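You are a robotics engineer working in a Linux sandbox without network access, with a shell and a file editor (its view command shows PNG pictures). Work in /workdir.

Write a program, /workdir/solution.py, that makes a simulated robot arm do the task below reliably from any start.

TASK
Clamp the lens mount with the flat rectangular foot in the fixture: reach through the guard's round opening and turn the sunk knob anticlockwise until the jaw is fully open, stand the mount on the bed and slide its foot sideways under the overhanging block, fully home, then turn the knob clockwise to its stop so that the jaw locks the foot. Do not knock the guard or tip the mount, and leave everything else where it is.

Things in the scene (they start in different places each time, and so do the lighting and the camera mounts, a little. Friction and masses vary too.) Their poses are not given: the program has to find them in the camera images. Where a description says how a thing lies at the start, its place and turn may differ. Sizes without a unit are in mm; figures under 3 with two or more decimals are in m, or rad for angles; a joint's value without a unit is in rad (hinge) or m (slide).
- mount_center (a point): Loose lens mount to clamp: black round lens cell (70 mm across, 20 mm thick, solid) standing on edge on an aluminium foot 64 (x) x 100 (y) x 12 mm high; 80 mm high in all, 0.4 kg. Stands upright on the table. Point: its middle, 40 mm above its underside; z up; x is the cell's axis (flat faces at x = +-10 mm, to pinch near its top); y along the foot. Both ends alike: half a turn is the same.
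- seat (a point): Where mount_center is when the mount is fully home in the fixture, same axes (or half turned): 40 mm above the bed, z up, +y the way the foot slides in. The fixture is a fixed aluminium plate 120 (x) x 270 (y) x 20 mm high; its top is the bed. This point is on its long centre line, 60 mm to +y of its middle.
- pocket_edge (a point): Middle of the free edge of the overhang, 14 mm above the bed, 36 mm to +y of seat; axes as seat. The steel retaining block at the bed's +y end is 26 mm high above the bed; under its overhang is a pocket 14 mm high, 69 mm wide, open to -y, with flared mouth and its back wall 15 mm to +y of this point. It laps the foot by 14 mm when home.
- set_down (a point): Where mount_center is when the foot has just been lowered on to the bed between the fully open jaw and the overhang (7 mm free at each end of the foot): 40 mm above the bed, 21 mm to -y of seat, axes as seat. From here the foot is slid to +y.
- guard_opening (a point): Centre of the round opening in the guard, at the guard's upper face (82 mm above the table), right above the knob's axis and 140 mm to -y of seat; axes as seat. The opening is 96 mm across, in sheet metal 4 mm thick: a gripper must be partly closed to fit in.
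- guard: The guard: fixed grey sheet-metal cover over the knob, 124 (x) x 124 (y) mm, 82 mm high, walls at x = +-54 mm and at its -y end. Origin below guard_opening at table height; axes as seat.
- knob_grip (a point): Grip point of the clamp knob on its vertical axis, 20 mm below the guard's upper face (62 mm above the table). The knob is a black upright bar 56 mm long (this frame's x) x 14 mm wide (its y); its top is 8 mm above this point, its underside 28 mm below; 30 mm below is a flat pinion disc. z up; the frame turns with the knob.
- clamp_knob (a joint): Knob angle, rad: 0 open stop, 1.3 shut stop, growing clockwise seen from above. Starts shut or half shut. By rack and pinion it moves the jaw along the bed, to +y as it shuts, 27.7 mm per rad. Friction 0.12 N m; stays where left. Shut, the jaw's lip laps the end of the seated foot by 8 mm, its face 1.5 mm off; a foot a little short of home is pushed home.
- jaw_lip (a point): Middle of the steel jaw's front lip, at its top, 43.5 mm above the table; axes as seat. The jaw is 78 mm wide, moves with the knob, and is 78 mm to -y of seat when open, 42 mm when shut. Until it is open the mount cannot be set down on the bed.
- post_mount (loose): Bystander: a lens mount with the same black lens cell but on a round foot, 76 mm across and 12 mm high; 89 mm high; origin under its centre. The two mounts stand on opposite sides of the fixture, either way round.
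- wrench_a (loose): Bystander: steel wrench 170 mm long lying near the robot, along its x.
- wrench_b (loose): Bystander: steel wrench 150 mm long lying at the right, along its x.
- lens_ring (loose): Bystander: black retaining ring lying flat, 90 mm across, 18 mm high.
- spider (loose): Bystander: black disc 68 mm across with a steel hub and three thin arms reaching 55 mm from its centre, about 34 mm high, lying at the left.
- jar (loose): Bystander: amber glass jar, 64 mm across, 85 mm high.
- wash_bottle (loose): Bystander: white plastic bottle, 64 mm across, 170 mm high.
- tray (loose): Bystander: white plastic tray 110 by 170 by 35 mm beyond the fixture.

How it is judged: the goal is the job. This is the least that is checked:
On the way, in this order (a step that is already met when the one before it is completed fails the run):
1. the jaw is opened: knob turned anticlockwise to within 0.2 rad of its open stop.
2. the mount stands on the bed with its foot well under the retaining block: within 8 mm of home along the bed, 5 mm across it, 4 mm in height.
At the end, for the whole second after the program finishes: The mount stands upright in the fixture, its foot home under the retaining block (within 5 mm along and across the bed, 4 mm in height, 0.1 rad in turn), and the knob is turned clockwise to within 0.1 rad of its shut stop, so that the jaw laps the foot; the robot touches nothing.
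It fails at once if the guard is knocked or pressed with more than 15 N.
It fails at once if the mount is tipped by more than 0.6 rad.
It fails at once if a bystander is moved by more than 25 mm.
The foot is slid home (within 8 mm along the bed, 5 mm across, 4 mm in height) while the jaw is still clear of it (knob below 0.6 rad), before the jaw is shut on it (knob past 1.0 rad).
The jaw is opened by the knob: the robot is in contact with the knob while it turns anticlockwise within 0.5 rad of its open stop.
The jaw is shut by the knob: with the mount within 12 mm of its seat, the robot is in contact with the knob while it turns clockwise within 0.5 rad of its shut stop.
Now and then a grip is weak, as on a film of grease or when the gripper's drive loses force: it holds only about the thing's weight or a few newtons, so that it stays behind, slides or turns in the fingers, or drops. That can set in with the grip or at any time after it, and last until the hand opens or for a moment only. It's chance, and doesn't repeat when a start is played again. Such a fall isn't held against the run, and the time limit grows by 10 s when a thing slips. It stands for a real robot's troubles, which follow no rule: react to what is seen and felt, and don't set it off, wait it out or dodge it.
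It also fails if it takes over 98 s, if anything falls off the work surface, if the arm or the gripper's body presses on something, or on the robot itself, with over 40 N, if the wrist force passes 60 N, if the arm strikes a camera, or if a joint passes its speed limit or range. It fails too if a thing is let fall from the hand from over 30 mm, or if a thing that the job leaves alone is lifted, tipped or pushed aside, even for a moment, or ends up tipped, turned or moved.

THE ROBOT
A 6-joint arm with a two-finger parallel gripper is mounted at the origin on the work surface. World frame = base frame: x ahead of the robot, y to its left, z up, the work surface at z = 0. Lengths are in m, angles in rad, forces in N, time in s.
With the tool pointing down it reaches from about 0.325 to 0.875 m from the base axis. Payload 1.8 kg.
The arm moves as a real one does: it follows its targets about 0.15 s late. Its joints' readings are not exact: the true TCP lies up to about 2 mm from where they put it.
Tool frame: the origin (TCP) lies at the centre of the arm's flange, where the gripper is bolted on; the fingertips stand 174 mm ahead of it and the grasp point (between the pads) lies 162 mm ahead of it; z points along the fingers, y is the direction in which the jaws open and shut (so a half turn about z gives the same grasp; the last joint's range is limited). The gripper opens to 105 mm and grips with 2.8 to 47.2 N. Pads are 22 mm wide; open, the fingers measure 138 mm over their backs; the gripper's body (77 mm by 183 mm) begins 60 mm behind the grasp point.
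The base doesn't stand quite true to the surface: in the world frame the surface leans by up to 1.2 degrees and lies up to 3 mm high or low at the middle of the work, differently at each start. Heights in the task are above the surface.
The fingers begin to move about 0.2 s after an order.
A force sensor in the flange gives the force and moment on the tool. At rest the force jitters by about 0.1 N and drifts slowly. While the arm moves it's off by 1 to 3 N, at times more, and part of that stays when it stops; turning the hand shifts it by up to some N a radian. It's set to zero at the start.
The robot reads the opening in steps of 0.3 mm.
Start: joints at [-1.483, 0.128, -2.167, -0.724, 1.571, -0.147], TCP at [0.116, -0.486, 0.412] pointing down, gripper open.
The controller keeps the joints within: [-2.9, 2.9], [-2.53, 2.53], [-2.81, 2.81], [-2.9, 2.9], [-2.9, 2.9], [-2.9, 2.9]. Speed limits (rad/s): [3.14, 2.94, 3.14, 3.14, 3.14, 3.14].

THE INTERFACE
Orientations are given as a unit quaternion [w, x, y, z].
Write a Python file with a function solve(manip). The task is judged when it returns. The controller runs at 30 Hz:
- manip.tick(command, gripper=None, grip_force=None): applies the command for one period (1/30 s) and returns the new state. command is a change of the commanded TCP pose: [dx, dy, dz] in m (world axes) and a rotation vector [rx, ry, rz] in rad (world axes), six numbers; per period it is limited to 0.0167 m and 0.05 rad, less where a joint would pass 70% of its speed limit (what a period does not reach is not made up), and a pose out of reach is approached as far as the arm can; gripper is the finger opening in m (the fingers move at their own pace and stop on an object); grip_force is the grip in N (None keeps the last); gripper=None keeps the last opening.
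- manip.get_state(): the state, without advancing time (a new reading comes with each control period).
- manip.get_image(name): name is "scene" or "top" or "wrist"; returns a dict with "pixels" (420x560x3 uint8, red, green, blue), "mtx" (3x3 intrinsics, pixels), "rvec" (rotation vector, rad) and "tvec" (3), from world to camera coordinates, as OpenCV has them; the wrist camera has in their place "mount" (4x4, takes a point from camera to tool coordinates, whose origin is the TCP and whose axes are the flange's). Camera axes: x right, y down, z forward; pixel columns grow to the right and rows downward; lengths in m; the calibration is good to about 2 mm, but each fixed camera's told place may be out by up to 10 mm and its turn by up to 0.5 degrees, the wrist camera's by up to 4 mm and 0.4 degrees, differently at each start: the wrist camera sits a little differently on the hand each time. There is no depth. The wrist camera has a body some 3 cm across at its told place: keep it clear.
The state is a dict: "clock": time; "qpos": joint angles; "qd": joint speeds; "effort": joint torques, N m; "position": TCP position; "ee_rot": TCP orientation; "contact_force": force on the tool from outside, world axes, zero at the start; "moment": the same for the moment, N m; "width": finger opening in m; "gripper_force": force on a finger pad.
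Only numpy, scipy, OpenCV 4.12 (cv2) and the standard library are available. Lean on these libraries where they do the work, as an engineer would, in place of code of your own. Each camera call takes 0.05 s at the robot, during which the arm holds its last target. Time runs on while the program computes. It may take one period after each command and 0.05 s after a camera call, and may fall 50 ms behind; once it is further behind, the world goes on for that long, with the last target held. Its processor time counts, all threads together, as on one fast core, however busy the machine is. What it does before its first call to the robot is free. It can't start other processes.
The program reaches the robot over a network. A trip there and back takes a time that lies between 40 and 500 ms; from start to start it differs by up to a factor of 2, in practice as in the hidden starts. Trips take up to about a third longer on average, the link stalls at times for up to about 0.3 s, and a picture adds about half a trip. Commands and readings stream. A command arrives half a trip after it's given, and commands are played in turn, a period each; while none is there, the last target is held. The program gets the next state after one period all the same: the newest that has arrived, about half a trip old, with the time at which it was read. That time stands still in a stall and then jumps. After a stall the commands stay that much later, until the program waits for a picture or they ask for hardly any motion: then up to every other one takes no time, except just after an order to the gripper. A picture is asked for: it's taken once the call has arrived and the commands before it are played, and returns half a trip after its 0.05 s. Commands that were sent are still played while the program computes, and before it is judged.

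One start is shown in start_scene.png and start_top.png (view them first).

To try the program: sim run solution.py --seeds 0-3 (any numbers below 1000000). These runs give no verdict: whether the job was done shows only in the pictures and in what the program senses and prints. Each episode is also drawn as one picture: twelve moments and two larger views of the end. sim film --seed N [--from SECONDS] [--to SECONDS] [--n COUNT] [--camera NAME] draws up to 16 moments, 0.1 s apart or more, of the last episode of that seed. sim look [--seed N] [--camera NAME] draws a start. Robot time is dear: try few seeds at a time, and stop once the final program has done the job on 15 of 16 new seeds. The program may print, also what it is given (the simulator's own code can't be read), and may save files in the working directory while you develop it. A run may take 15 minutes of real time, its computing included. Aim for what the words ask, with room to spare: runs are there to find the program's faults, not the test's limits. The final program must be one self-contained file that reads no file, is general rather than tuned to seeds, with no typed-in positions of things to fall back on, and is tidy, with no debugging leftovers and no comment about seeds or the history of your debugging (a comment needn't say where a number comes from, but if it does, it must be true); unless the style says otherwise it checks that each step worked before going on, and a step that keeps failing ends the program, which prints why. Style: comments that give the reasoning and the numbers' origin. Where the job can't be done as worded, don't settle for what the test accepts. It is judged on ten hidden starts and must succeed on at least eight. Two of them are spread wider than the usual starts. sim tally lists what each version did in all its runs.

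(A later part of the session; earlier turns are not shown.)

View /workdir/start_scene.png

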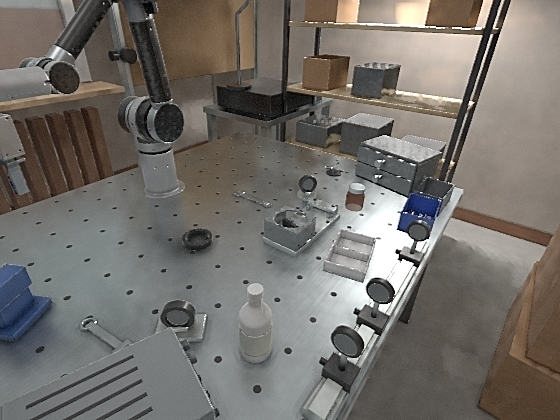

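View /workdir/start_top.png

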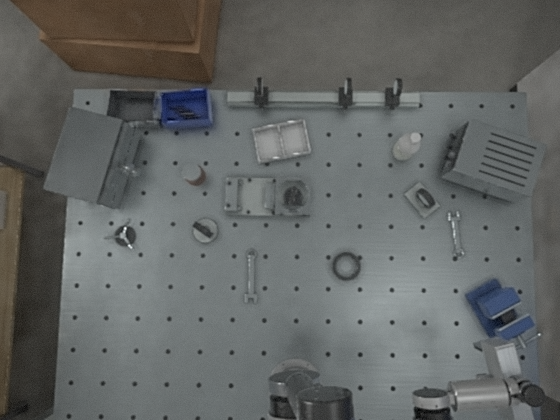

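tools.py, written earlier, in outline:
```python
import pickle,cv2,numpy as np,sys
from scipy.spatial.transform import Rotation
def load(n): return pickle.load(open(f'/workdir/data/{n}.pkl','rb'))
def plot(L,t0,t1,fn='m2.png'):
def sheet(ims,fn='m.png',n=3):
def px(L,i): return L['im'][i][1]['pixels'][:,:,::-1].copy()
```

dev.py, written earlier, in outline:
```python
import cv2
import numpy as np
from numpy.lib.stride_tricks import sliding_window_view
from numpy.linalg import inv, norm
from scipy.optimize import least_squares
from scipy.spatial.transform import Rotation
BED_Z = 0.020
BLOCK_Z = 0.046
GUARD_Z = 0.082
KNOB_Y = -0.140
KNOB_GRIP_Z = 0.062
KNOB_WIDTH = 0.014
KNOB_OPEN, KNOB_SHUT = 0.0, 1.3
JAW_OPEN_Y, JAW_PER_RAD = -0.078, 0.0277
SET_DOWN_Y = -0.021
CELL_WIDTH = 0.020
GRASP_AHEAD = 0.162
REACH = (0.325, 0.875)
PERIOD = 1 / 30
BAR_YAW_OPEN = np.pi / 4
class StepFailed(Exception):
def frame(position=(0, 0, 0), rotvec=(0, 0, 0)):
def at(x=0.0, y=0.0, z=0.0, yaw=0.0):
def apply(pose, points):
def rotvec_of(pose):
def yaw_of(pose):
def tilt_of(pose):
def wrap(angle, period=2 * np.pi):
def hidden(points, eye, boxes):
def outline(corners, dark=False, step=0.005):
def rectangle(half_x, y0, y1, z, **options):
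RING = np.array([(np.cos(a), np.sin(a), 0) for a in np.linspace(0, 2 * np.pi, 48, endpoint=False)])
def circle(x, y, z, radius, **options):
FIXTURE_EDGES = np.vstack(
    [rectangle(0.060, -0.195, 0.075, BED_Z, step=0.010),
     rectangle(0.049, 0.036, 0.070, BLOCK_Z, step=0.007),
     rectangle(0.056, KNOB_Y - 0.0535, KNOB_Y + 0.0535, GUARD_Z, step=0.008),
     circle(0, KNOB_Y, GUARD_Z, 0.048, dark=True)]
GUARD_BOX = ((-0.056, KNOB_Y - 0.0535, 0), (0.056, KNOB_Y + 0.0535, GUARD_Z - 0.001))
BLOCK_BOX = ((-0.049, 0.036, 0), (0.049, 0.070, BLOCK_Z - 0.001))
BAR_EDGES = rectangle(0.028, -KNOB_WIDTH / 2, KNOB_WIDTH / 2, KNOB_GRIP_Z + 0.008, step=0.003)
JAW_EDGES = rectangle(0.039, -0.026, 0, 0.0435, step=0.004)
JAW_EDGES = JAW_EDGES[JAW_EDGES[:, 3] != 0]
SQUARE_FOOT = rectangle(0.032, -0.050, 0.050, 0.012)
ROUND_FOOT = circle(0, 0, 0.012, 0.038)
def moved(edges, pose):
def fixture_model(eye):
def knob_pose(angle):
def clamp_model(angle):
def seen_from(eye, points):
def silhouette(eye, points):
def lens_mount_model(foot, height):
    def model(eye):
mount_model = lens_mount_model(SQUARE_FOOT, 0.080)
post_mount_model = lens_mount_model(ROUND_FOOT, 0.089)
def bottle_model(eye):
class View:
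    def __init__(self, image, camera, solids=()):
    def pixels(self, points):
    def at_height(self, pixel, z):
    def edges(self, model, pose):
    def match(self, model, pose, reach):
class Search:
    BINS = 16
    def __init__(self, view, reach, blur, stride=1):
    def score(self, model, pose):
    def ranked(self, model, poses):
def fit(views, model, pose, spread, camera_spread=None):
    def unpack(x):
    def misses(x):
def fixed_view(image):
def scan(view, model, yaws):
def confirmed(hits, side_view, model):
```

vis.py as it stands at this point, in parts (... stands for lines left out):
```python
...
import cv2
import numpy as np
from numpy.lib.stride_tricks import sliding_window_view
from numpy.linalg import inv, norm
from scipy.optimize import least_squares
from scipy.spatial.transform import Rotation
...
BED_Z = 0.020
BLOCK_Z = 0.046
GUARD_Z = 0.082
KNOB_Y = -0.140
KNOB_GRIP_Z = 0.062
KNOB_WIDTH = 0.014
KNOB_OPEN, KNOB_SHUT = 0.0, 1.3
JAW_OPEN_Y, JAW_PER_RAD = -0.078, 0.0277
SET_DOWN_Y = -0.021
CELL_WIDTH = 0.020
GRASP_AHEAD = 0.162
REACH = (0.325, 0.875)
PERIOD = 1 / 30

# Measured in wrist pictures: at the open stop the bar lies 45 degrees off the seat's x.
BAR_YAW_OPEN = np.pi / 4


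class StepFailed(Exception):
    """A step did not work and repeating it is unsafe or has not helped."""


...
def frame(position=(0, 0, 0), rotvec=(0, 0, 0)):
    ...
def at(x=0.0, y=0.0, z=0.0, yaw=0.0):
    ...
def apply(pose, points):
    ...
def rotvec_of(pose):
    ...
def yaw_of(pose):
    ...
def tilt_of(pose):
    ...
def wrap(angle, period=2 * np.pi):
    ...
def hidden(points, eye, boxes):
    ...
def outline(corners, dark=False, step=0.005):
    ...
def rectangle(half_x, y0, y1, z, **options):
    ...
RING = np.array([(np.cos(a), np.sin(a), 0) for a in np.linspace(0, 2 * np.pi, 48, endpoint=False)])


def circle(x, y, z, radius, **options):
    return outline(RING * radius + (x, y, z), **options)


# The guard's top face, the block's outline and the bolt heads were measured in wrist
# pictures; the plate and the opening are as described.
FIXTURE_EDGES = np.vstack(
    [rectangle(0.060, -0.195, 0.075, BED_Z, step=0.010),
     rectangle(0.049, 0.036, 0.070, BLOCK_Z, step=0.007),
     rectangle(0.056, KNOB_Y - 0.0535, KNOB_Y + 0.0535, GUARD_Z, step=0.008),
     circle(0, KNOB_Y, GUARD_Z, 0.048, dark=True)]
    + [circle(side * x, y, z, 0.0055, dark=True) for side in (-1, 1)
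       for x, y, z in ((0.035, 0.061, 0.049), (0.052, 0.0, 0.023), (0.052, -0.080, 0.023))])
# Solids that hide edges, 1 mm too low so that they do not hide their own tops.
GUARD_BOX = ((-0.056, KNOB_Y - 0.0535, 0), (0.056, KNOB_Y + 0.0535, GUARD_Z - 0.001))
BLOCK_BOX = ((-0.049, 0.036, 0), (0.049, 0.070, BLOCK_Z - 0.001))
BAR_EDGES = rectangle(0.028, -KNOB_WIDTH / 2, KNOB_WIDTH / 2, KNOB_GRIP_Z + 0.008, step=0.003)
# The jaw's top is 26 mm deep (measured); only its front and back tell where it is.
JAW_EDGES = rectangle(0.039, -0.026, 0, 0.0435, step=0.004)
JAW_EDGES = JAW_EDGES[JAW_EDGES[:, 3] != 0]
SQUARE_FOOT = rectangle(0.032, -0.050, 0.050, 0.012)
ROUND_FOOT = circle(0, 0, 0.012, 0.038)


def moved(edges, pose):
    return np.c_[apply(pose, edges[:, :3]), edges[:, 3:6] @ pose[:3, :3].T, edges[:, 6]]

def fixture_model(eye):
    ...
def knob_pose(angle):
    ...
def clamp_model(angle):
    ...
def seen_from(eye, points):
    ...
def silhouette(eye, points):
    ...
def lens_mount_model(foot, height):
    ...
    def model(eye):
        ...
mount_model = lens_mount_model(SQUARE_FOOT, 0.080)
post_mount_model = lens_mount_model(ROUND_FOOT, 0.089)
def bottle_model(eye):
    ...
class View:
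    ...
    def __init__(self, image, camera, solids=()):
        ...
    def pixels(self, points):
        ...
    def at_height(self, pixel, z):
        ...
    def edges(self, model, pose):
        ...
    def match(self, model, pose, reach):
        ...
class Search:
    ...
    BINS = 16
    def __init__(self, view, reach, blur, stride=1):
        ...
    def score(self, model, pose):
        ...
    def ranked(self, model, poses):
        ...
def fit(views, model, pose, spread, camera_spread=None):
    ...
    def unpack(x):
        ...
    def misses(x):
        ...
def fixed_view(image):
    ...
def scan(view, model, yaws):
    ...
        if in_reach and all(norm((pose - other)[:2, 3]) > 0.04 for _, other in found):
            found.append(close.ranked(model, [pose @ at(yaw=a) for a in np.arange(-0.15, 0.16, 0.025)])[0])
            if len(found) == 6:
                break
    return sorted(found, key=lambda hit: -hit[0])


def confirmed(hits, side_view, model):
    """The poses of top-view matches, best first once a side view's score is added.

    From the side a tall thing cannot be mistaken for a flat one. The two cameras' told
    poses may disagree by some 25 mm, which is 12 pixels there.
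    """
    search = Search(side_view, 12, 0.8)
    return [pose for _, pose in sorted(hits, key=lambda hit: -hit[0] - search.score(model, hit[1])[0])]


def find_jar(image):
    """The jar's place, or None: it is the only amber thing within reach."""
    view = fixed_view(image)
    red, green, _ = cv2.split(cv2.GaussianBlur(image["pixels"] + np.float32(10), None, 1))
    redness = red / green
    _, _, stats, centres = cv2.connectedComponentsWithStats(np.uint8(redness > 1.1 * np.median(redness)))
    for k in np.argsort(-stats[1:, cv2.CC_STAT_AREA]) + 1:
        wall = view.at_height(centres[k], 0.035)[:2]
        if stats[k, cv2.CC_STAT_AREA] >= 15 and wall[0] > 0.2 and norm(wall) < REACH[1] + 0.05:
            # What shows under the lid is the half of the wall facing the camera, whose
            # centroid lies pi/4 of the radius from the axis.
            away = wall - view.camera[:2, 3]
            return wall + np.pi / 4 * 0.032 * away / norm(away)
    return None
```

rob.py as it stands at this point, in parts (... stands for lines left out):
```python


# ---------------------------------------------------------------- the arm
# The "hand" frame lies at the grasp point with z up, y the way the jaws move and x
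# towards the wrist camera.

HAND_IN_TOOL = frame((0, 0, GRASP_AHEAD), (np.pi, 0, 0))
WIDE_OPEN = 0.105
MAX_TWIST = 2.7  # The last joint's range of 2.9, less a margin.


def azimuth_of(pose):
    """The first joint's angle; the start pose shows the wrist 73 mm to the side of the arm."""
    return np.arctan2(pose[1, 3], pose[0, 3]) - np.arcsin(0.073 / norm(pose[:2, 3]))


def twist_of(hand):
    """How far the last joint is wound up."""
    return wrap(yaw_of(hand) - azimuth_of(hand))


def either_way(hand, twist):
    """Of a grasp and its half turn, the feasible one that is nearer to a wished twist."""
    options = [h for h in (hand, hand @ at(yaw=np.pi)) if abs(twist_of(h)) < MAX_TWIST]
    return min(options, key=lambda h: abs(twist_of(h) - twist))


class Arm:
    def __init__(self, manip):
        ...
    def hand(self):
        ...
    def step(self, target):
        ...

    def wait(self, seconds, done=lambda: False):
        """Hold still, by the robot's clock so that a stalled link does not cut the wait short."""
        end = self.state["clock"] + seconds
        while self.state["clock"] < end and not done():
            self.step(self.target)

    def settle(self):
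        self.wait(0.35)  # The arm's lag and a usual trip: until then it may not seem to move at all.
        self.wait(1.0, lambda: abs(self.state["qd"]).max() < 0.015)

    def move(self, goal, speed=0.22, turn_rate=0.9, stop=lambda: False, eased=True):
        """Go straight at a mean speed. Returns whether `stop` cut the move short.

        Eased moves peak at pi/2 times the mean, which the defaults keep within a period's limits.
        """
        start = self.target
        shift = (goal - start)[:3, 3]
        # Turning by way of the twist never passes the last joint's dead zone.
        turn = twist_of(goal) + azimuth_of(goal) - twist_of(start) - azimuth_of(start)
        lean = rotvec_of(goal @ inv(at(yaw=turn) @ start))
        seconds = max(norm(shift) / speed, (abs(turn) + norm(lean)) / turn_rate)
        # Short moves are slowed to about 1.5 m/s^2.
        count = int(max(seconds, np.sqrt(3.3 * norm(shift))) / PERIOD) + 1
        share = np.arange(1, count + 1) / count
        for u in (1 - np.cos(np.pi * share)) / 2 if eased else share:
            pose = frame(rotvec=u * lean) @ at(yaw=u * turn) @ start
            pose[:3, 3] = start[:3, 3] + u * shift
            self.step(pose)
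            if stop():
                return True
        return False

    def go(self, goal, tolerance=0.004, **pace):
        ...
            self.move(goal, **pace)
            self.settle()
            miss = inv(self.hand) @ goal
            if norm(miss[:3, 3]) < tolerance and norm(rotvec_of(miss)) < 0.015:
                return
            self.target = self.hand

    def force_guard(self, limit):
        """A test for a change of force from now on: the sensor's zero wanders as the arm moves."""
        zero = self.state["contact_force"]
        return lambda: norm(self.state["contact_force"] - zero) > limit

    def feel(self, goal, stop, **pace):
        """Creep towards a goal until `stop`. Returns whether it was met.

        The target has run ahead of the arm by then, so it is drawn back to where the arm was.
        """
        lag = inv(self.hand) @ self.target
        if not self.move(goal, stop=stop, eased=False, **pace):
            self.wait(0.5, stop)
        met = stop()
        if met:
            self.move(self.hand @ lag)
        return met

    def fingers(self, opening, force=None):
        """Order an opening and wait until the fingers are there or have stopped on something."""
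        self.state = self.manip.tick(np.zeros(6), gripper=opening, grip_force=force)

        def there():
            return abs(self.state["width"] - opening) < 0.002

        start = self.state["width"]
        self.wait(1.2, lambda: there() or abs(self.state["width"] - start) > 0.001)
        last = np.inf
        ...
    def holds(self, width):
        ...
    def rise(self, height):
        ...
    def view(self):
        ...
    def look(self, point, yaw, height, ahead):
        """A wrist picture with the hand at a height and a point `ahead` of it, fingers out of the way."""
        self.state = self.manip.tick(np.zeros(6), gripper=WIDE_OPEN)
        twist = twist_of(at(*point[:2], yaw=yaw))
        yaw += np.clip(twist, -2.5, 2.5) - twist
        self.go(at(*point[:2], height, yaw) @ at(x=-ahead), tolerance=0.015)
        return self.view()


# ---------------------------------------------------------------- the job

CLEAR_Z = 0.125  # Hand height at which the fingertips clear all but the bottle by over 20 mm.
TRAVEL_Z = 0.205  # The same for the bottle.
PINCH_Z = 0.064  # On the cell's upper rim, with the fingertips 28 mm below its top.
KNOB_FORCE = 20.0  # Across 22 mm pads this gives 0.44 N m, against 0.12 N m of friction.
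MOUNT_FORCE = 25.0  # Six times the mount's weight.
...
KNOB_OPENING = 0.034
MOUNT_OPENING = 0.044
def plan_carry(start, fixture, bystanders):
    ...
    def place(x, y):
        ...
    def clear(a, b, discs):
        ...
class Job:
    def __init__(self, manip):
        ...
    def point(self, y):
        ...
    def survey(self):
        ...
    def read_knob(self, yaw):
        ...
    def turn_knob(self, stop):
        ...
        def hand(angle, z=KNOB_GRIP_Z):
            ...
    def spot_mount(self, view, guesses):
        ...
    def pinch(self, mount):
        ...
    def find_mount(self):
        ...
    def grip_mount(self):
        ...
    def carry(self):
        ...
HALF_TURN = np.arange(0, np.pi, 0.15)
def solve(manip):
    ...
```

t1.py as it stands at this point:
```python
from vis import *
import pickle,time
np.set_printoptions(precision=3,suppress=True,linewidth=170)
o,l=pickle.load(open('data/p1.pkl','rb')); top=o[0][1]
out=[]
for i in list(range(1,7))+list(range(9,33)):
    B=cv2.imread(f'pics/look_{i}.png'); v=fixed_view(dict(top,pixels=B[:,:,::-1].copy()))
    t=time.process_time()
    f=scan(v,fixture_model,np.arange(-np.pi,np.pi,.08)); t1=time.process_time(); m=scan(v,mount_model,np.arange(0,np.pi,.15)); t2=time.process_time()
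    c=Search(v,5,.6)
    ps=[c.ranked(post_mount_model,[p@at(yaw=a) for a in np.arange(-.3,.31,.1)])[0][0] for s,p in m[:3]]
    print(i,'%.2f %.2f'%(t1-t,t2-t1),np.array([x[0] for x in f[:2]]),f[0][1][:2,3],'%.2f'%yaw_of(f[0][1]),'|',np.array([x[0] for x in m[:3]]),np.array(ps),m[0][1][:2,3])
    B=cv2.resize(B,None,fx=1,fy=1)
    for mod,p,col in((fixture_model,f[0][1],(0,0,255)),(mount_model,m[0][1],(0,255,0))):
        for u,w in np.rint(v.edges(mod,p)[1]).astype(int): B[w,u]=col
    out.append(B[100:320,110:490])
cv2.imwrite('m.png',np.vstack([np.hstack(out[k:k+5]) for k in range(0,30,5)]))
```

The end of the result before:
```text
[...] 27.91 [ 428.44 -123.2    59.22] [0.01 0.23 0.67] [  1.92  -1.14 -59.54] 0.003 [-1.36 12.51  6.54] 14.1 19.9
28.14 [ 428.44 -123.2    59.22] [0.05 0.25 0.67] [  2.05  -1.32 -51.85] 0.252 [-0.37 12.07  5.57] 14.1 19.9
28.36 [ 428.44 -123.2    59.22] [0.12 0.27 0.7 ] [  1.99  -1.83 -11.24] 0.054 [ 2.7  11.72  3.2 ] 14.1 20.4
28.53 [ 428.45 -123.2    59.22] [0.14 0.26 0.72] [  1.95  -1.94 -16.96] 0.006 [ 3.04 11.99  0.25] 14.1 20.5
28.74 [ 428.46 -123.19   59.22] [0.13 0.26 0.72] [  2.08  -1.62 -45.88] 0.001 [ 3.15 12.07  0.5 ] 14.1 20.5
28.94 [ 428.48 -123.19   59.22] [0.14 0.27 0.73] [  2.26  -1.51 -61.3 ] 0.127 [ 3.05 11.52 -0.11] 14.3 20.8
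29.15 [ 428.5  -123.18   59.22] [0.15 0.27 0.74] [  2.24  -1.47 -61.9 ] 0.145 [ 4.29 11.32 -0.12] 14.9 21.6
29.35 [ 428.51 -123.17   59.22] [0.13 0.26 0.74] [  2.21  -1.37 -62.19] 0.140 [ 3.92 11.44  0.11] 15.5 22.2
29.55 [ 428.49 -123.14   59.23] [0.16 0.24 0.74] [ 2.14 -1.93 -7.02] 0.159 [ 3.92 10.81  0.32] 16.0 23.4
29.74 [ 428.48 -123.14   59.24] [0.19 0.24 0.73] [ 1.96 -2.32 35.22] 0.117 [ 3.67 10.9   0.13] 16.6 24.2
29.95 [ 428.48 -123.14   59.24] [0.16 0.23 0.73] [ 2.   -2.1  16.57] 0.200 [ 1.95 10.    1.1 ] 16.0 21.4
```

```bash
cd /workdir; python3 - <<'E'
s=open('vis.py').read()
s=s.replace('''# Measured in wrist pictures: at the open stop the bar lies 45 degrees off the seat's x.
BAR_YAW_OPEN = np.pi / 4''','''# Measured by turning the knob to its stop: the bar lies along the seat's x at half travel.
BAR_YAW_OPEN = KNOB_SHUT / 2''').replace("is 26 mm deep","is 24 mm deep").replace("-0.026, 0, 0.0435","-0.024, 0, 0.0435")
open('vis.py','w').write(s)
E
cat >> tools.py <<'E'
def wv(V,L,i,E=np.eye(4)):
    _,im,s=L['im'][i]; T=V.frame(s['position'],Rotation.from_quat(s['ee_rot'],scalar_first=True).as_rotvec()); w=s['width']/2
    return V.View(im,T@im['mount']@E,[(T,[((-.016,k*(w-.002),.06),(.016,k*(w+.022),.177)) for k in (1,-1)])])
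def survey(V,L):
    F=V.scan(V.fixed_view(L['im'][1][1]),V.fixture_model,np.arange(-np.pi,np.pi,.08))[0][1]
    k=[i for i,x in enumerate(L['im']) if x[0]=='wrist'][1:4]
    F=V.Search(wv(V,L,k[0]),40,1.2).ranked(V.fixture_model,[F@V.at(yaw=a) for a in np.arange(-.1,.11,.02)])[0][1]
    return V.fit([wv(V,L,i) for i in k],V.fixture_model,F,(.01,.01,.004,.012,.012,.03),(.002,)*3+(.004,)*3)
E
cat > t3.py <<'E'
from tools import *
import vis as V
from vis import *
np.set_printoptions(precision=2,suppress=True,linewidth=200)
acc={}
for n in('r88336264','r88337178'):
    L=load(n); F,E,su=survey(V,L)
    A=np.arange(-.1,1.41,.01)
    for i in range(5,11):
        v=wv(V,L,i,E); S=Search(v,1,.8); sc=np.array([S.score(clamp_model(a),F)[0] for a in A]); a=A[sc.argmax()]
        sb=np.array([S.score(lambda e:moved(BAR_EDGES,knob_pose(a)),F)[0] for a in A])
        print(n,i,'%.2f %.2f second %.2f | bar only %.2f %.2f'%(a,sc.max(),sc[abs(A-a)>.25].max(),A[sb.argmax()],sb.max()))
    for i in range(3,8):
        v=wv(V,L,i,E); p,f,nn,_=v.match(fixture_model,F,3)
        for pp,ff in zip(p,f):
            w=apply(F,pp); d=apply(inv(F),v.at_height(ff,w[2]))-pp
            e=FIXTURE_EDGES[np.argmin(norm(FIXTURE_EDGES[:,:3]-pp,axis=1))]; out=np.array([e[4],-e[3],0])
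            key=(round(pp[2],3),'dark') if e[6] else (round(pp[2],3),str(out[:2].round()+0))
            acc.setdefault(key,[]).append(d@out*1000)
    im=L['im'][1][1]; top=fixed_view(im)
    for m,y in((bottle_model,[0]),(post_mount_model,np.arange(0,3.14,.15))): print([(round(s,2),p[:2,3]) for s,p in scan(top,m,y)])
for k in sorted(acc): print(k,len(acc[k]),np.percentile(acc[k],[25,50,75]))
E
python3 t3.py
```

```text
r88336264 5 0.67 0.49 second 0.27 | bar only 0.94 0.34
r88336264 6 0.69 0.58 second 0.24 | bar only 0.71 0.69
r88336264 7 -0.07 0.59 second 0.27 | bar only 0.02 0.61
r88336264 8 -0.02 0.59 second 0.24 | bar only -0.02 0.62
r88336264 9 -0.03 0.53 second 0.21 | bar only -0.02 0.57
r88336264 10 -0.01 0.62 second 0.25 | bar only -0.01 0.65
[(np.float64(0.75), array([ 0.76, -0.34])), (np.float64(0.65), array([ 0.33, -0.16])), (np.float64(0.63), array([0.78, 0.03])), (np.float64(0.58), array([ 0.79, -0.05])), (np.float64(0.46), array([ 0.51, -0.19])), (np.float64(0.41), array([ 0.41, -0.18]))]
[(np.float64(0.77), array([0.54, 0.38])), (np.float64(0.62), array([0.48, 0.57])), (np.float64(0.62), array([ 0.43, -0.32])), (np.float64(0.61), array([ 0.34, -0.18])), (np.float64(0.61), array([ 0.48, -0.2 ])), (np.float64(0.35), array([0.59, 0.56]))]
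r88337178 5 1.05 0.56 second 0.25 | bar only 1.14 0.50
r88337178 6 1.10 0.74 second 0.42 | bar only 1.10 0.79
r88337178 7 0.02 0.66 second 0.26 | bar only 0.02 0.63
r88337178 8 -0.03 0.63 second 0.26 | bar only -0.04 0.57
r88337178 9 -0.06 0.60 second 0.38 | bar only 0.05 0.59
r88337178 10 -0.03 0.64 second 0.28 | bar only -0.03 0.61
[(np.float64(0.85), array([ 0.73, -0.34])), (np.float64(0.64), array([0.76, 0.11])), (np.float64(0.63), array([0.49, 0.01])), (np.float64(0.53), array([ 0.46, -0.1 ])), (np.float64(0.49), array([ 0.29, -0.16])), (np.float64(0.37), array([ 0.36, -0.18]))]
[(np.float64(0.78), array([0.56, 0.4 ])), (np.float64(0.73), array([ 0.38, -0.29])), (np.float64(0.67), array([0.43, 0.56])), (np.float64(0.58), array([ 0.43, -0.13])), (np.float64(0.52), array([ 0.28, -0.19])), (np.float64(0.5), array([ 0.73, -0.47]))]
(np.float64(0.02), '[-1.  0.]') 140 [-0.88 -0.7  -0.31]
(np.float64(0.02), '[0. 1.]') 28 [-1.11 -0.62 -0.12]
(np.float64(0.02), '[1. 0.]') 143 [-0.38 -0.28 -0.13]
(np.float64(0.023), 'dark') 239 [0.22 0.44 0.76]
(np.float64(0.046), '[ 0. -1.]') 84 [-0.57 -0.35 -0.03]
(np.float64(0.046), '[-1.  0.]') 30 [-0.03  0.25  0.7 ]
(np.float64(0.046), '[0. 1.]') 84 [-0.3   0.02  0.43]
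(np.float64(0.046), '[1. 0.]') 30 [-0.16  0.14  0.64]
(np.float64(0.049), 'dark') 96 [0.34 0.55 0.89]
(np.float64(0.082), '[ 0. -1.]') 115 [-0.04  0.09  0.26]
(np.float64(0.082), '[-1.  0.]') 97 [-0.48 -0.3   0.08]
(np.float64(0.082), '[0. 1.]') 131 [-0.38 -0.21  0.01]
(np.float64(0.082), '[1. 0.]') 119 [-0.24 -0.08  0.05]
(np.float64(0.082), 'dark') 598 [-0.12  0.18  0.55]
```

```bash
cd /workdir; python3 - <<'E'
s=open('vis.py').read()
s=s.replace('''# pictures; the plate and the opening are as described.''','''# pictures. Plate, bar and foot are as described, less 0.5 mm for their rounded edges.''')
s=s.replace("rectangle(0.060, -0.195, 0.075,","rectangle(0.0595, -0.1945, 0.0745,").replace("z, 0.0055, dark","z, 0.006, dark")
s=s.replace("rectangle(0.028, -KNOB_WIDTH / 2, KNOB_WIDTH / 2,","rectangle(0.0275, -0.0065, 0.0065,").replace("rectangle(0.032, -0.050, 0.050, 0.012)","rectangle(0.0315, -0.0495, 0.0495, 0.012)")
a=s.index('def confirmed'); b=s.index('def find_jar')
s=s[:a]+'''def likely_places(hits):
    """The places of the best match and its close rivals: in doubt, all are kept clear of."""
    return [pose[:3, 3] for score, pose in hits if score > max(0.45, hits[0][0] - 0.12)]


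'''+s[b:]
s=s.replace('"""The jar\'s place, or None: it is the only amber thing within reach."""','"""A list of the jar\'s place, empty if unseen: it is the only amber thing within reach."""')
s=s.replace("0.035)[:2]\n","0.035)\n").replace("away = wall - view.camera[:2, 3]","away = (wall - view.camera[:3, 3]) * (1, 1, 0)").replace("return wall + np.pi / 4 * 0.032 * away / norm(away)\n    return None","return [wall + np.pi / 4 * 0.032 * away / norm(away)]\n    return []")
open('vis.py','w').write(s)

s=open('rob.py').read()
s=s[:s.index('# ---------------------------------------------------------------- the job')]
s=s.replace('''def either_way(''','''def turn_between(start, goal):
    """The turn about z between two hand poses that keeps the last joint in its range."""
    return twist_of(goal) + azimuth_of(goal) - twist_of(start) - azimuth_of(start)


def either_way(''')
s=s.replace('''        # Turning by way of the twist never passes the last joint's dead zone.
        turn = twist_of(goal) + azimuth_of(goal) - twist_of(start) - azimuth_of(start)
''','''        turn = turn_between(start, goal)
''')
a=s.index('    def go('); b=s.index('    def force_guard')
s=s[:a]+'''    def go(self, goal):
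        """A move in free space that ends at rest. Returns whether the goal was reached.

        Joint friction leaves 1 to 3 mm, which small corrections only make worse. More than
        that is motion the controller has cut off, and is made up.
        """
        for _ in range(2):
            self.move(goal)
            self.settle()
            if self.on_target():
                return True
            self.target = self.hand
        return False

'''+s[b:]
a=s.index('    def settle('); b=s.index('    def move(')
s=s[:a]+'''    def on_target(self):
        miss = inv(self.hand) @ self.target
        return norm(miss[:3, 3]) < 0.005 and norm(rotvec_of(miss)) < 0.02

    def settle(self):
        self.wait(LAG)
        self.wait(1.0, lambda: self.on_target() and abs(self.state["qd"]).max() < 0.015)

'''+s[b:]
a=s.index('    def feel('); b=s.index('        def there():')
s=s[:a]+'''    def feel(self, goal, stop, **pace):
        """Move until `stop`, listening on while the arm catches up. Returns whether it was met."""
        if not self.move(goal, stop=stop, **pace):
            self.wait(LAG + 0.2, stop)
        return stop()

    def order(self, opening, force=None):
        self.state = self.manip.tick(np.zeros(6), gripper=opening, grip_force=force)

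    def fingers(self, opening, force=None):
        """Order an opening and wait until the fingers are there or have stopped on something."""
        self.order(opening, force)

'''+s[b:]
s=s.replace("self.state = self.manip.tick(np.zeros(6), gripper=WIDE_OPEN)","self.order(WIDE_OPEN)").replace(", tolerance=0.015","")
s=s.replace("WIDE_OPEN = 0.105\n","WIDE_OPEN = 0.105\nLAG = 0.4  # Measured, from a command to the reading that shows it.\n")
s+='''# ---------------------------------------------------------------- the carrying route

def plan_carry(start, turn, base, bystanders):
    """The lowest clear way to above the set-down place, as mount poses in the fixture's frame.

    A mount that slips out low over level ground lands on its foot. So where there is room it
    goes round the guard and the block and comes in from the side of the bed. Failing that it
    goes over all but the bottle, and last over everything. `turn` is its turn on the way,
    `base` the robot's place, `bystanders` rows of (possible places, radius, height).
    """
    first = np.array((*start[:2, 3], yaw_of(start)))
    last = np.array((0, SET_DOWN_Y, first[2] + turn))
    # Obstacles are boxes with rounded corners: centre, half sizes, radius, height.
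    # Bystanders get 20 mm more for the top camera's error.
    obstacles = [(np.mean(box, 0)[:2], np.ptp(box, 0)[:2] / 2, 0, box[1][2]) for box in (GUARD_BOX, BLOCK_BOX)]
    obstacles += [(place[:2], 0, radius + 0.02, top) for places, radius, top in bystanders for place in places]

    def gaps(path, height):
        """Least distance of the foot from each obstacle in its way, and from the ends of the reach."""
        foot = (path[:, :2] @ (1, 1j))[:, None] + np.exp(1j * path[:, 2:]) * (SQUARE_FOOT[:, :2] @ (1, 1j))
        foot = np.c_[foot.real.ravel(), foot.imag.ravel()]
        out = norm(path[:, :2] - base[:2], axis=1)
        return np.array([norm(np.maximum(abs(foot - centre) - half, 0), axis=1).min() - radius
                         for centre, half, radius, top in obstacles if top > height - 0.018]
                        + [out.min() - REACH[0], REACH[1] - 0.05 - out.max()])

    doors = [last + (side * 0.105, 0, 0) for side in (-1, 1)]
    vias = [(x, y, first[2] + share * turn) for x in np.arange(-0.25, 0.21, 0.05)
            for y in np.arange(-0.35, 0.26, 0.05) for share in (0, 0.5)]
    routes = [np.array((first, *corners, last)) for corners in
              [()] + [(door,) for door in doors] + [(via, door) for via in vias for door in doors]]
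    # Quickest first: a radian takes as long as 0.18 m, and a corner costs about 0.03 m.
    routes.sort(key=lambda route: np.sum(norm(np.diff(route, axis=0) * (1, 1, 0.18), axis=1) + 0.03))
    for height in (0.060, 0.110):
        if height < start[2, 3] + 0.02 or any(top > height - 0.018 and not places for places, _, top in bystanders):
            continue
        # 20 mm of room, or what there is at the two ends.
        room = np.minimum(gaps(np.array((first, last)), height), 0.02) - 0.002
        for route in routes:
            if all(np.all(gaps(np.linspace(a, b, 20), height) >= room) for a, b in zip(route, route[1:])):
                return [at(x, y, height, yaw) for x, y, yaw in route]
    return [at(x, y, 0.190, yaw) for x, y, yaw in (first, last)]


# ---------------------------------------------------------------- the job

CLEAR_Z = 0.140  # Hand height at which the fingertips clear a mount on the bed by 28 mm.
TRAVEL_Z = 0.205  # Here they clear the bottle by 23 mm.
PINCH_Z = 0.064  # On the cell's upper rim, with the fingertips 28 mm below its top.
KNOB_FORCE = 20.0  # Across 22 mm pads this gives 0.44 N m, against 0.12 N m of friction.
MOUNT_FORCE = 20.0  # Five times its weight, yet light enough to give way in a jam.
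# 10 mm free on each side of the bar, and 67 mm over the fingers' backs in the 96 mm opening.
KNOB_OPENING = 0.034
MOUNT_OPENING = 0.044
HALF_TURN = np.arange(0, np.pi, 0.1)


class Job:
    def __init__(self, manip):
        """Find everything roughly in the top view, while the arm is still out of it."""
        self.arm = Arm(manip)
        image = manip.get_image("top")
        top = fixed_view(image)
        fixtures = scan(top, fixture_model, np.arange(-np.pi, np.pi, 0.08))
        self.mount_guesses = [pose for _, pose in scan(top, mount_model, HALF_TURN)[:3]]
        if not fixtures or not self.mount_guesses:
            raise StepFailed("the top picture shows no fixture or no mount within reach")
        self.fixture = fixtures[0][1]
        self.posts = scan(top, post_mount_model, HALF_TURN)
        self.bottles = likely_places(scan(top, bottle_model, [0]))
        self.jars = find_jar(image)
        self.knob = None

    def look_at_fixture(self, y, yaw, height, ahead):
        return self.arm.look((self.fixture @ at(y=y))[:3, 3], yaw_of(self.fixture) + yaw, height, ahead)

    def survey(self):
        """Fix the fixture's pose, with the table's lean, and the wrist camera's seat.

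        An error in the camera's seat turns with the hand while the fixture does not, so
        views from three headings tell the two apart.
        """
        for _ in range(2):
            views = [self.look_at_fixture(-0.07, -1.1, 0.25, 0.0)]
            turned = [self.fixture @ at(yaw=a) for a in np.arange(-0.1, 0.11, 0.02)]
            guess = self.fixture = Search(views[0], 40, 1.2).ranked(fixture_model, turned)[0][1]
            views.append(self.look_at_fixture(-0.05, 1.3, 0.22, 0.0))
            views.append(self.look_at_fixture(-0.07, 0.1, 0.18, 0.04))
            # The spreads of height, lean and camera seat are about half the stated worst cases.
            pose, error, support = fit(views, fixture_model, guess, (0.01, 0.01, 0.003, 0.012, 0.012, 0.03),
                                       (0.002,) * 3 + (0.004,) * 3)
            DBG("survey", pose[:3, 3], pose[:2, 2], yaw_of(pose), error[:3, 3], rotvec_of(error), support)
            if support > 0.55:
                self.fixture, self.arm.camera = pose, self.arm.camera @ error
                return
        raise StepFailed("the fixture is not recognised in the wrist pictures")

    # ------------------------------------------------------------ the knob

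    def read_knob(self, yaw):
        """Read the knob's angle off bar and jaw, to about 0.06 rad, looking down into the opening."""
        angles = np.arange(KNOB_OPEN - 0.12, KNOB_SHUT + 0.13, 0.02)
        for heading in (yaw, yaw + 0.5):
            search = Search(self.look_at_fixture(KNOB_Y + 0.02, heading, CLEAR_Z, 0.055), 1, 0.8)
            scores = np.array([search.score(clamp_model(a), self.fixture)[0] for a in angles])
            peak = abs(angles - angles[scores.argmax()]) < 0.15
            self.knob = np.average(angles[peak], weights=np.exp(20 * scores[peak]))
            DBG("knob", self.knob, scores.max())
            if scores.max() > 0.3:
                return
        raise StepFailed("the knob is not recognised in the wrist pictures")

    def wind_knob(self, stop):
        """Reach in, grip the bar and turn it. Returns whether the stop was felt where it should be."""
        arm = self.arm
        sense = 1 if stop == KNOB_SHUT else -1
        halfway = self.fixture @ knob_pose(KNOB_SHUT / 2)
        flip = inv(halfway) @ either_way(halfway, 0)

        def hand(angle, z=KNOB_GRIP_Z):
            return self.fixture @ knob_pose(angle) @ flip @ at(z=z)

        arm.order(KNOB_OPENING)
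        if not arm.go(hand(self.knob, GUARD_Z + 0.026)):
            raise StepFailed("the knob is out of reach")
        arm.fingers(KNOB_OPENING)
        if arm.move(hand(self.knob), speed=0.04, stop=arm.force_guard(6)):
            return False
        arm.fingers(0, KNOB_FORCE)
        DBG("knob grip", arm.state["width"], (inv(hand(self.knob)) @ arm.hand)[:3, 3])
        # In a weak grip the bar stays behind and prises the fingers apart, towards the guard.
        strained = arm.force_guard(35)
        near = stop - sense * np.clip(sense * (stop - self.knob), 0.05, 0.08)
        if arm.feel(hand(near), lambda: strained() or not arm.holds(KNOB_WIDTH), turn_rate=0.6):
            return False
        running = arm.state["moment"][2]
        felt = arm.feel(hand(stop + sense * 0.06), lambda: sense * (arm.state["moment"][2] - running) > 0.2,
                        turn_rate=0.15, eased=False)
        arm.wait(LAG)
        short = sense * yaw_of(inv(hand(stop)) @ arm.hand)
        DBG("turned", felt, short, arm.state["width"])
        return felt and short < 0.03

    def turn_knob(self, stop):
        """Turn the knob until it is both felt and seen to be at a stop."""
        for _ in range(4):
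            felt = self.wind_knob(stop)
            self.arm.fingers(KNOB_OPENING)
            self.arm.rise(CLEAR_Z)
            # The fingers open wide for the picture, so they must be out of the guard first.
            self.arm.wait(1.5, lambda: self.arm.hand[2, 3] > GUARD_Z + 0.025)
            self.read_knob(0.6 * (BAR_YAW_OPEN - stop))
            if felt and abs(stop - self.knob) < 0.15:
                return
            print(f"The knob reads {self.knob:.2f} rad and its stop was {'' if felt else 'not '}felt: once more.")
        raise StepFailed("the knob does not reach its stop")

    # ------------------------------------------------------------ the mount
    # Its poses are in the fixture's frame.

    def pinch(self, mount):
        """The hand's pose on the cell, whichever way round is the lesser turn from here."""
        return either_way(self.fixture @ mount @ at(z=PINCH_Z, yaw=np.pi / 2), twist_of(self.arm.target))

    def look_at_mount(self, mount, height, turn=0.0):
        view = self.arm.look((self.fixture @ mount)[:3, 3], yaw_of(self.pinch(mount)) + turn, height, 0.04)
        view.solids.append((self.fixture, (GUARD_BOX, BLOCK_BOX)))
        return view

    def find_mount(self, guess):
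        """The mount's pose, if it is within some 70 mm of the guess, else None."""
        at_bed = norm(guess[:2, 3]) < 0.05
        height = CLEAR_Z + 0.01 if at_bed else TRAVEL_Z
        self.arm.rise(height)
        view = self.look_at_mount(guess, height)
        # Against the fixture as seen in the same picture, the arm's own errors drop out.
        ground = fit([view], fixture_model, self.fixture, (0.001,) * 6)[0] if at_bed else self.fixture
        search = Search(view, 90, 1.5, 2)

        def best(views, poses, count, spread):
            hits = search.ranked(mount_model, [ground @ pose for pose in poses])[:count]
            pose, _, support = max((fit(views, mount_model, pose, spread) for _, pose in hits), key=lambda f: f[2])
            DBG("mount", (inv(ground) @ pose)[:3, 3], (inv(ground) @ pose)[:2, 2], yaw_of(inv(ground) @ pose), hits[0][0], support, (inv(self.fixture) @ ground)[:3, 3])
            return inv(ground) @ pose, support

        x, y = guess[:2, 3]
        mount, support = best([view], [at(x, y, z, yaw) for z in (0, BED_Z) for yaw in HALF_TURN],
                              4, (0.01, 0.01, 0.001, 0.003, 0.003, 0.05))
        if support > 0.75:
            return mount
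        # After a fall it may lean on something, and its height then takes a second view.
        views = [view, self.look_at_mount(mount, TRAVEL_Z, -np.sign(twist_of(self.arm.target)))]
        leans = [frame(rotvec=(a, b, 0)) for a in (-0.25, 0, 0.25) for b in (-0.3, 0, 0.3)]
        mount, support = best(views, [at(x, y, z, yaw) @ lean for z in (0.008, 0.028)
                                      for yaw in HALF_TURN for lean in leans], 12, (0.01,) * 3 + (0.15,) * 3)
        return mount if support > 0.6 else None

    def grip_mount(self, mount):
        arm, hand = self.arm, self.pinch(mount)
        arm.order(MOUNT_OPENING)
        # Turn up here, where the gripper's body is above the bottle.
        arm.move(at(z=(arm.target - hand)[2, 3] - 0.02) @ hand)
        if not arm.go(hand @ at(z=0.038)):
            raise StepFailed("the mount is out of reach")
        if arm.move(hand, speed=0.05, stop=arm.force_guard(6)):
            return False
        arm.wait(0.15)
        arm.fingers(0, MOUNT_FORCE)
        DBG("grip", arm.state["width"], arm.state["gripper_force"], (inv(hand) @ arm.hand)[:3, 3])
        return arm.holds(CELL_WIDTH)

    def in_hand(self, held):
        """The mount's pose in the hand, given where it was, or None if it is gone.

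        Between flat pads it can only slide along them and swing about the pinch.
        """
        arm = self.arm
        view = arm.view()
        if not arm.holds(CELL_WIDTH):
            return None
        slips = [frame((x, 0, z), (0, swing, 0)) for x in (-0.005, 0, 0.005)
                 for z in np.arange(-0.024, 0.005, 0.004) for swing in np.arange(-0.3, 0.31, 0.1)]
        spread = (0.001, 0.004, 0.004, 0.03, 0.004, 0.004)
        pose, _, support = fit([view], mount_model, arm.hand @ held, spread)
        if support < 0.8:
            hits = Search(view, 3, 1.2).ranked(mount_model, [arm.hand @ slip @ held for slip in slips])
            pose, _, support = max((fit([view], mount_model, guess, spread)
                                    for guess in [pose] + [hit[1] for hit in hits[:4]]), key=lambda f: f[2])
        DBG("in hand", (inv(arm.hand) @ pose)[:3, 3], (inv(arm.hand) @ pose)[:2, 2], support, arm.state["gripper_force"])
        return inv(arm.hand) @ pose if support > 0.5 else held

    def set_down(self, place, held):
        """Lower the mount from above a place until the ground takes its weight."""
        arm = self.arm
        for _ in range(3):
            above = arm.target
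            down = self.fixture @ place @ inv(upright(held))
            early = arm.feel(at(z=0.005) @ down, arm.force_guard(6), speed=0.035)
            if not early:
                met = arm.feel(at(z=-0.005) @ down, arm.force_guard(2.5), speed=0.005, eased=False)
                DBG("down", met, (inv(down) @ arm.hand)[:3, 3])
                return
            # Either it has slid down in the fingers and stands, or the foot has met an edge.
            held = self.in_hand(held)
            if held is None or (inv(self.fixture @ place) @ arm.hand @ held)[2, 3] < 0.005:
                return
            arm.go(above)
            arm.go(self.fixture @ place @ at(z=0.04) @ inv(upright(held)))
        raise StepFailed("something is in the way of the foot")

    def carry(self, mount):
        """Take the gripped mount to the set-down place. Returns where to look for it next."""
        arm = self.arm
        to_fixture = inv(self.fixture)
        gripped = held = inv(arm.target) @ self.fixture @ mount
        posts = likely_places([hit for hit in self.posts if norm((hit[1] - self.origin)[:2, 3]) > 0.07])
        bystanders = [([apply(to_fixture, place) for place in places], radius, top) for places, radius, top in
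                      ((posts, 0.038, 0.089), (self.bottles, 0.032, 0.170), (self.jars, 0.032, 0.085))]
        turn = turn_between(arm.target, self.pinch(at(y=SET_DOWN_Y)))
        route = plan_carry(mount, turn, to_fixture[:3, 3], bystanders)
        DBG("route", *[np.r_[p[:3, 3], yaw_of(p)] for p in route])
        # The planned turn is only as level as the mount stood: end square to the bed.
        route[-1] = route[-1] @ at(yaw=-wrap(yaw_of(route[-1]), np.pi))
        for corner in route:
            bumped = arm.force_guard(25)
            cut_short = arm.feel(self.fixture @ corner @ inv(upright(held)),
                                 lambda: bumped() or not arm.holds(CELL_WIDTH), speed=0.15)
            below = to_fixture @ arm.hand @ held
            if cut_short and arm.holds(CELL_WIDTH):
                raise StepFailed("the mount has run into something")
            held = self.in_hand(held)
            if held is None:
                print("The mount has slipped out of the fingers.")
                return at(*below[:2, 3], 0, yaw_of(below))
            if corner is route[0] and norm((held - gripped)[:3, 3]) > 0.008 and tilt_of(mount) < 0.06:
                print("The mount slides in the fingers: putting it back for a new grip.")
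                self.set_down(mount, held)
                return mount
        place = at(0, SET_DOWN_Y, BED_Z, yaw_of(route[-1]))
        self.set_down(place, held)
        return place

    def slide_home(self, mount):
        """Slide the gripped mount along the bed to the pocket's back wall. Returns where to look next."""
        arm = self.arm

        def hand(y):
            return self.pinch(at(0, y, mount[2, 3]))

        jammed = arm.force_guard(20)
        arm.move(hand(mount[1, 3]), speed=0.01, turn_rate=0.15, stop=jammed)
        if not arm.feel(hand(max(mount[1, 3], -0.003)), jammed, speed=0.012):
            along, running = self.fixture[:3, 1], arm.state["contact_force"]
            met = arm.feel(hand(0.0025), lambda: (running - arm.state["contact_force"]) @ along > 5,
                           speed=0.004, eased=False)
            DBG("slid", met, (inv(self.fixture) @ arm.hand)[:3, 3])
        return at(z=BED_Z)

    def seat_mount(self):
        """Look where the mount is and do what that calls for, until it is seen to be home."""
        found = (self.find_mount(inv(self.fixture) @ guess) for guess in self.mount_guesses)
        mount = next((pose for pose in found if pose is not None), None)
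        if mount is None:
            raise StepFailed("the mount with the rectangular foot is not found")
        self.origin = self.fixture @ mount
        for _ in range(7):
            if self.grip_mount(mount):
                mount = self.slide_home(mount) if in_line(mount) else self.carry(mount)
            # Letting go also lets the foot settle flat before it is slid into the 2 mm of headroom.
            self.arm.fingers(MOUNT_OPENING)
            mount = self.find_mount(mount)
            if mount is None:
                raise StepFailed("the mount is not seen standing where it left the hand")
            if in_line(mount) and mount[1, 3] > -0.002:
                return
        raise StepFailed("the mount does not go home")


def upright(held):
    """A pose in the hand without its tilt, unless that is more than a picture's noise."""
    return at(held[0, 3], 0, held[2, 3], np.sign(yaw_of(held)) * np.pi / 2) if tilt_of(held) < 0.05 else held


def in_line(mount):
    """Whether the mount stands on the bed, straight enough for the pocket's flared mouth."""
    x, y, z = mount[:3, 3]
    return (abs(x) < 0.006 and -0.032 < y < 0.005 and abs(z - BED_Z) < 0.005
            and abs(wrap(yaw_of(mount), np.pi)) < 0.1 and tilt_of(mount) < 0.06)


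def solve(manip):
    try:
        job = Job(manip)
        job.survey()
        job.read_knob(0.0)
        job.turn_knob(KNOB_OPEN)
        job.seat_mount()
        job.turn_knob(KNOB_SHUT)
        print("Done: the mount was seen home, and the knob felt and seen at its shut stop.")
    except StepFailed as reason:
        print(f"Stopped: {reason}.")
'''
open('rob.py','w').write(s)
E
cat vis.py rob.py wrapdbg.py > dev.py
cat > t4.py <<'E'
from dev import *
import pickle,time
np.set_printoptions(precision=2,suppress=True,linewidth=170)
o,l=pickle.load(open('data/p1.pkl','rb')); top=o[0][1]
out=[]
for i in list(range(1,7))+list(range(9,33)):
    B=cv2.imread(f'pics/look_{i}.png'); im=dict(top,pixels=B[:,:,::-1].copy()); v=fixed_view(im)
    F=scan(v,fixture_model,np.arange(-.7,.7,.08))[0][1]; M=scan(v,mount_model,HALF_TURN)[0][1]
    posts=likely_places([h for h in scan(v,post_mount_model,HALF_TURN) if norm((h[1]-M)[:2,3])>.07]); bo=likely_places(scan(v,bottle_model,[0])); ja=find_jar(im)
    by=[([apply(inv(F),p) for p in ps],r,t) for ps,r,t in((posts,.038,.089),(bo,.032,.17),(ja,.032,.085))]
    m=inv(F)@M; t=time.process_time(); R=plan_carry(m,-wrap(yaw_of(m),np.pi),inv(F)[:3,3],by); print(i,len(posts),len(bo),len(ja),len(R),R[0][2,3],'%.2f'%(time.process_time()-t))
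    pr=lambda P:np.rint(v.pixels(apply(inv(v.camera),np.array(P)))).astype(np.int32)
    for ps,c in((posts,(0,0,255)),(bo,(255,0,0)),(ja,(0,255,255))):
        for p in ps: cv2.circle(B,tuple(pr([p])[0]),12,c)
    for p in R: cv2.polylines(B,[pr(apply(F@p,SQUARE_FOOT[:,:3])*(1,1,0))],True,(0,255,0))
    cv2.polylines(B,[pr([(F@p)[:3,3]*(1,1,0) for p in R])],False,(0,255,0))
    out.append(B[100:320,110:490])
cv2.imwrite('m.png',np.vstack([np.hstack(out[k:k+5]) for k in range(0,30,5)]))
E
python3 t4.py
```

View /workdir/m.png

```text
1 2 3 0 2 0.11 0.01
2 2 1 1 4 0.06 0.02
3 2 1 1 3 0.06 0.01
4 1 2 1 4 0.06 0.01
5 5 2 0 2 0.11 0.01
6 1 2 1 4 0.06 0.01
9 1 1 1 4 0.06 0.01
10 2 1 1 4 0.06 0.02
11 3 1 0 2 0.11 0.01
12 1 1 1 4 0.06 0.01
13 5 1 1 4 0.06 0.01
14 5 2 0 3 0.11 0.01
15 4 2 0 2 0.11 0.01
16 5 2 0 2 0.11 0.01
17 3 3 0 2 0.11 0.01
18 2 2 0 2 0.11 0.01
19 1 2 1 3 0.06 0.01
20 1 2 0 2 0.11 0.01
21 1 1 0 2 0.11 0.01
22 2 2 1 4 0.06 0.02
23 2 2 0 2 0.11 0.01
24 1 2 1 4 0.06 0.01
25 2 2 1 2 0.11 0.15
26 4 1 1 4 0.06 0.01
27 2 2 0 2 0.11 0.01
28 2 3 0 2 0.11 0.01
29 3 1 1 3 0.06 0.01
30 1 2 1 4 0.06 0.01
31 1 1 1 4 0.06 0.03
32 4 4 0 2 0.11 0.01
```

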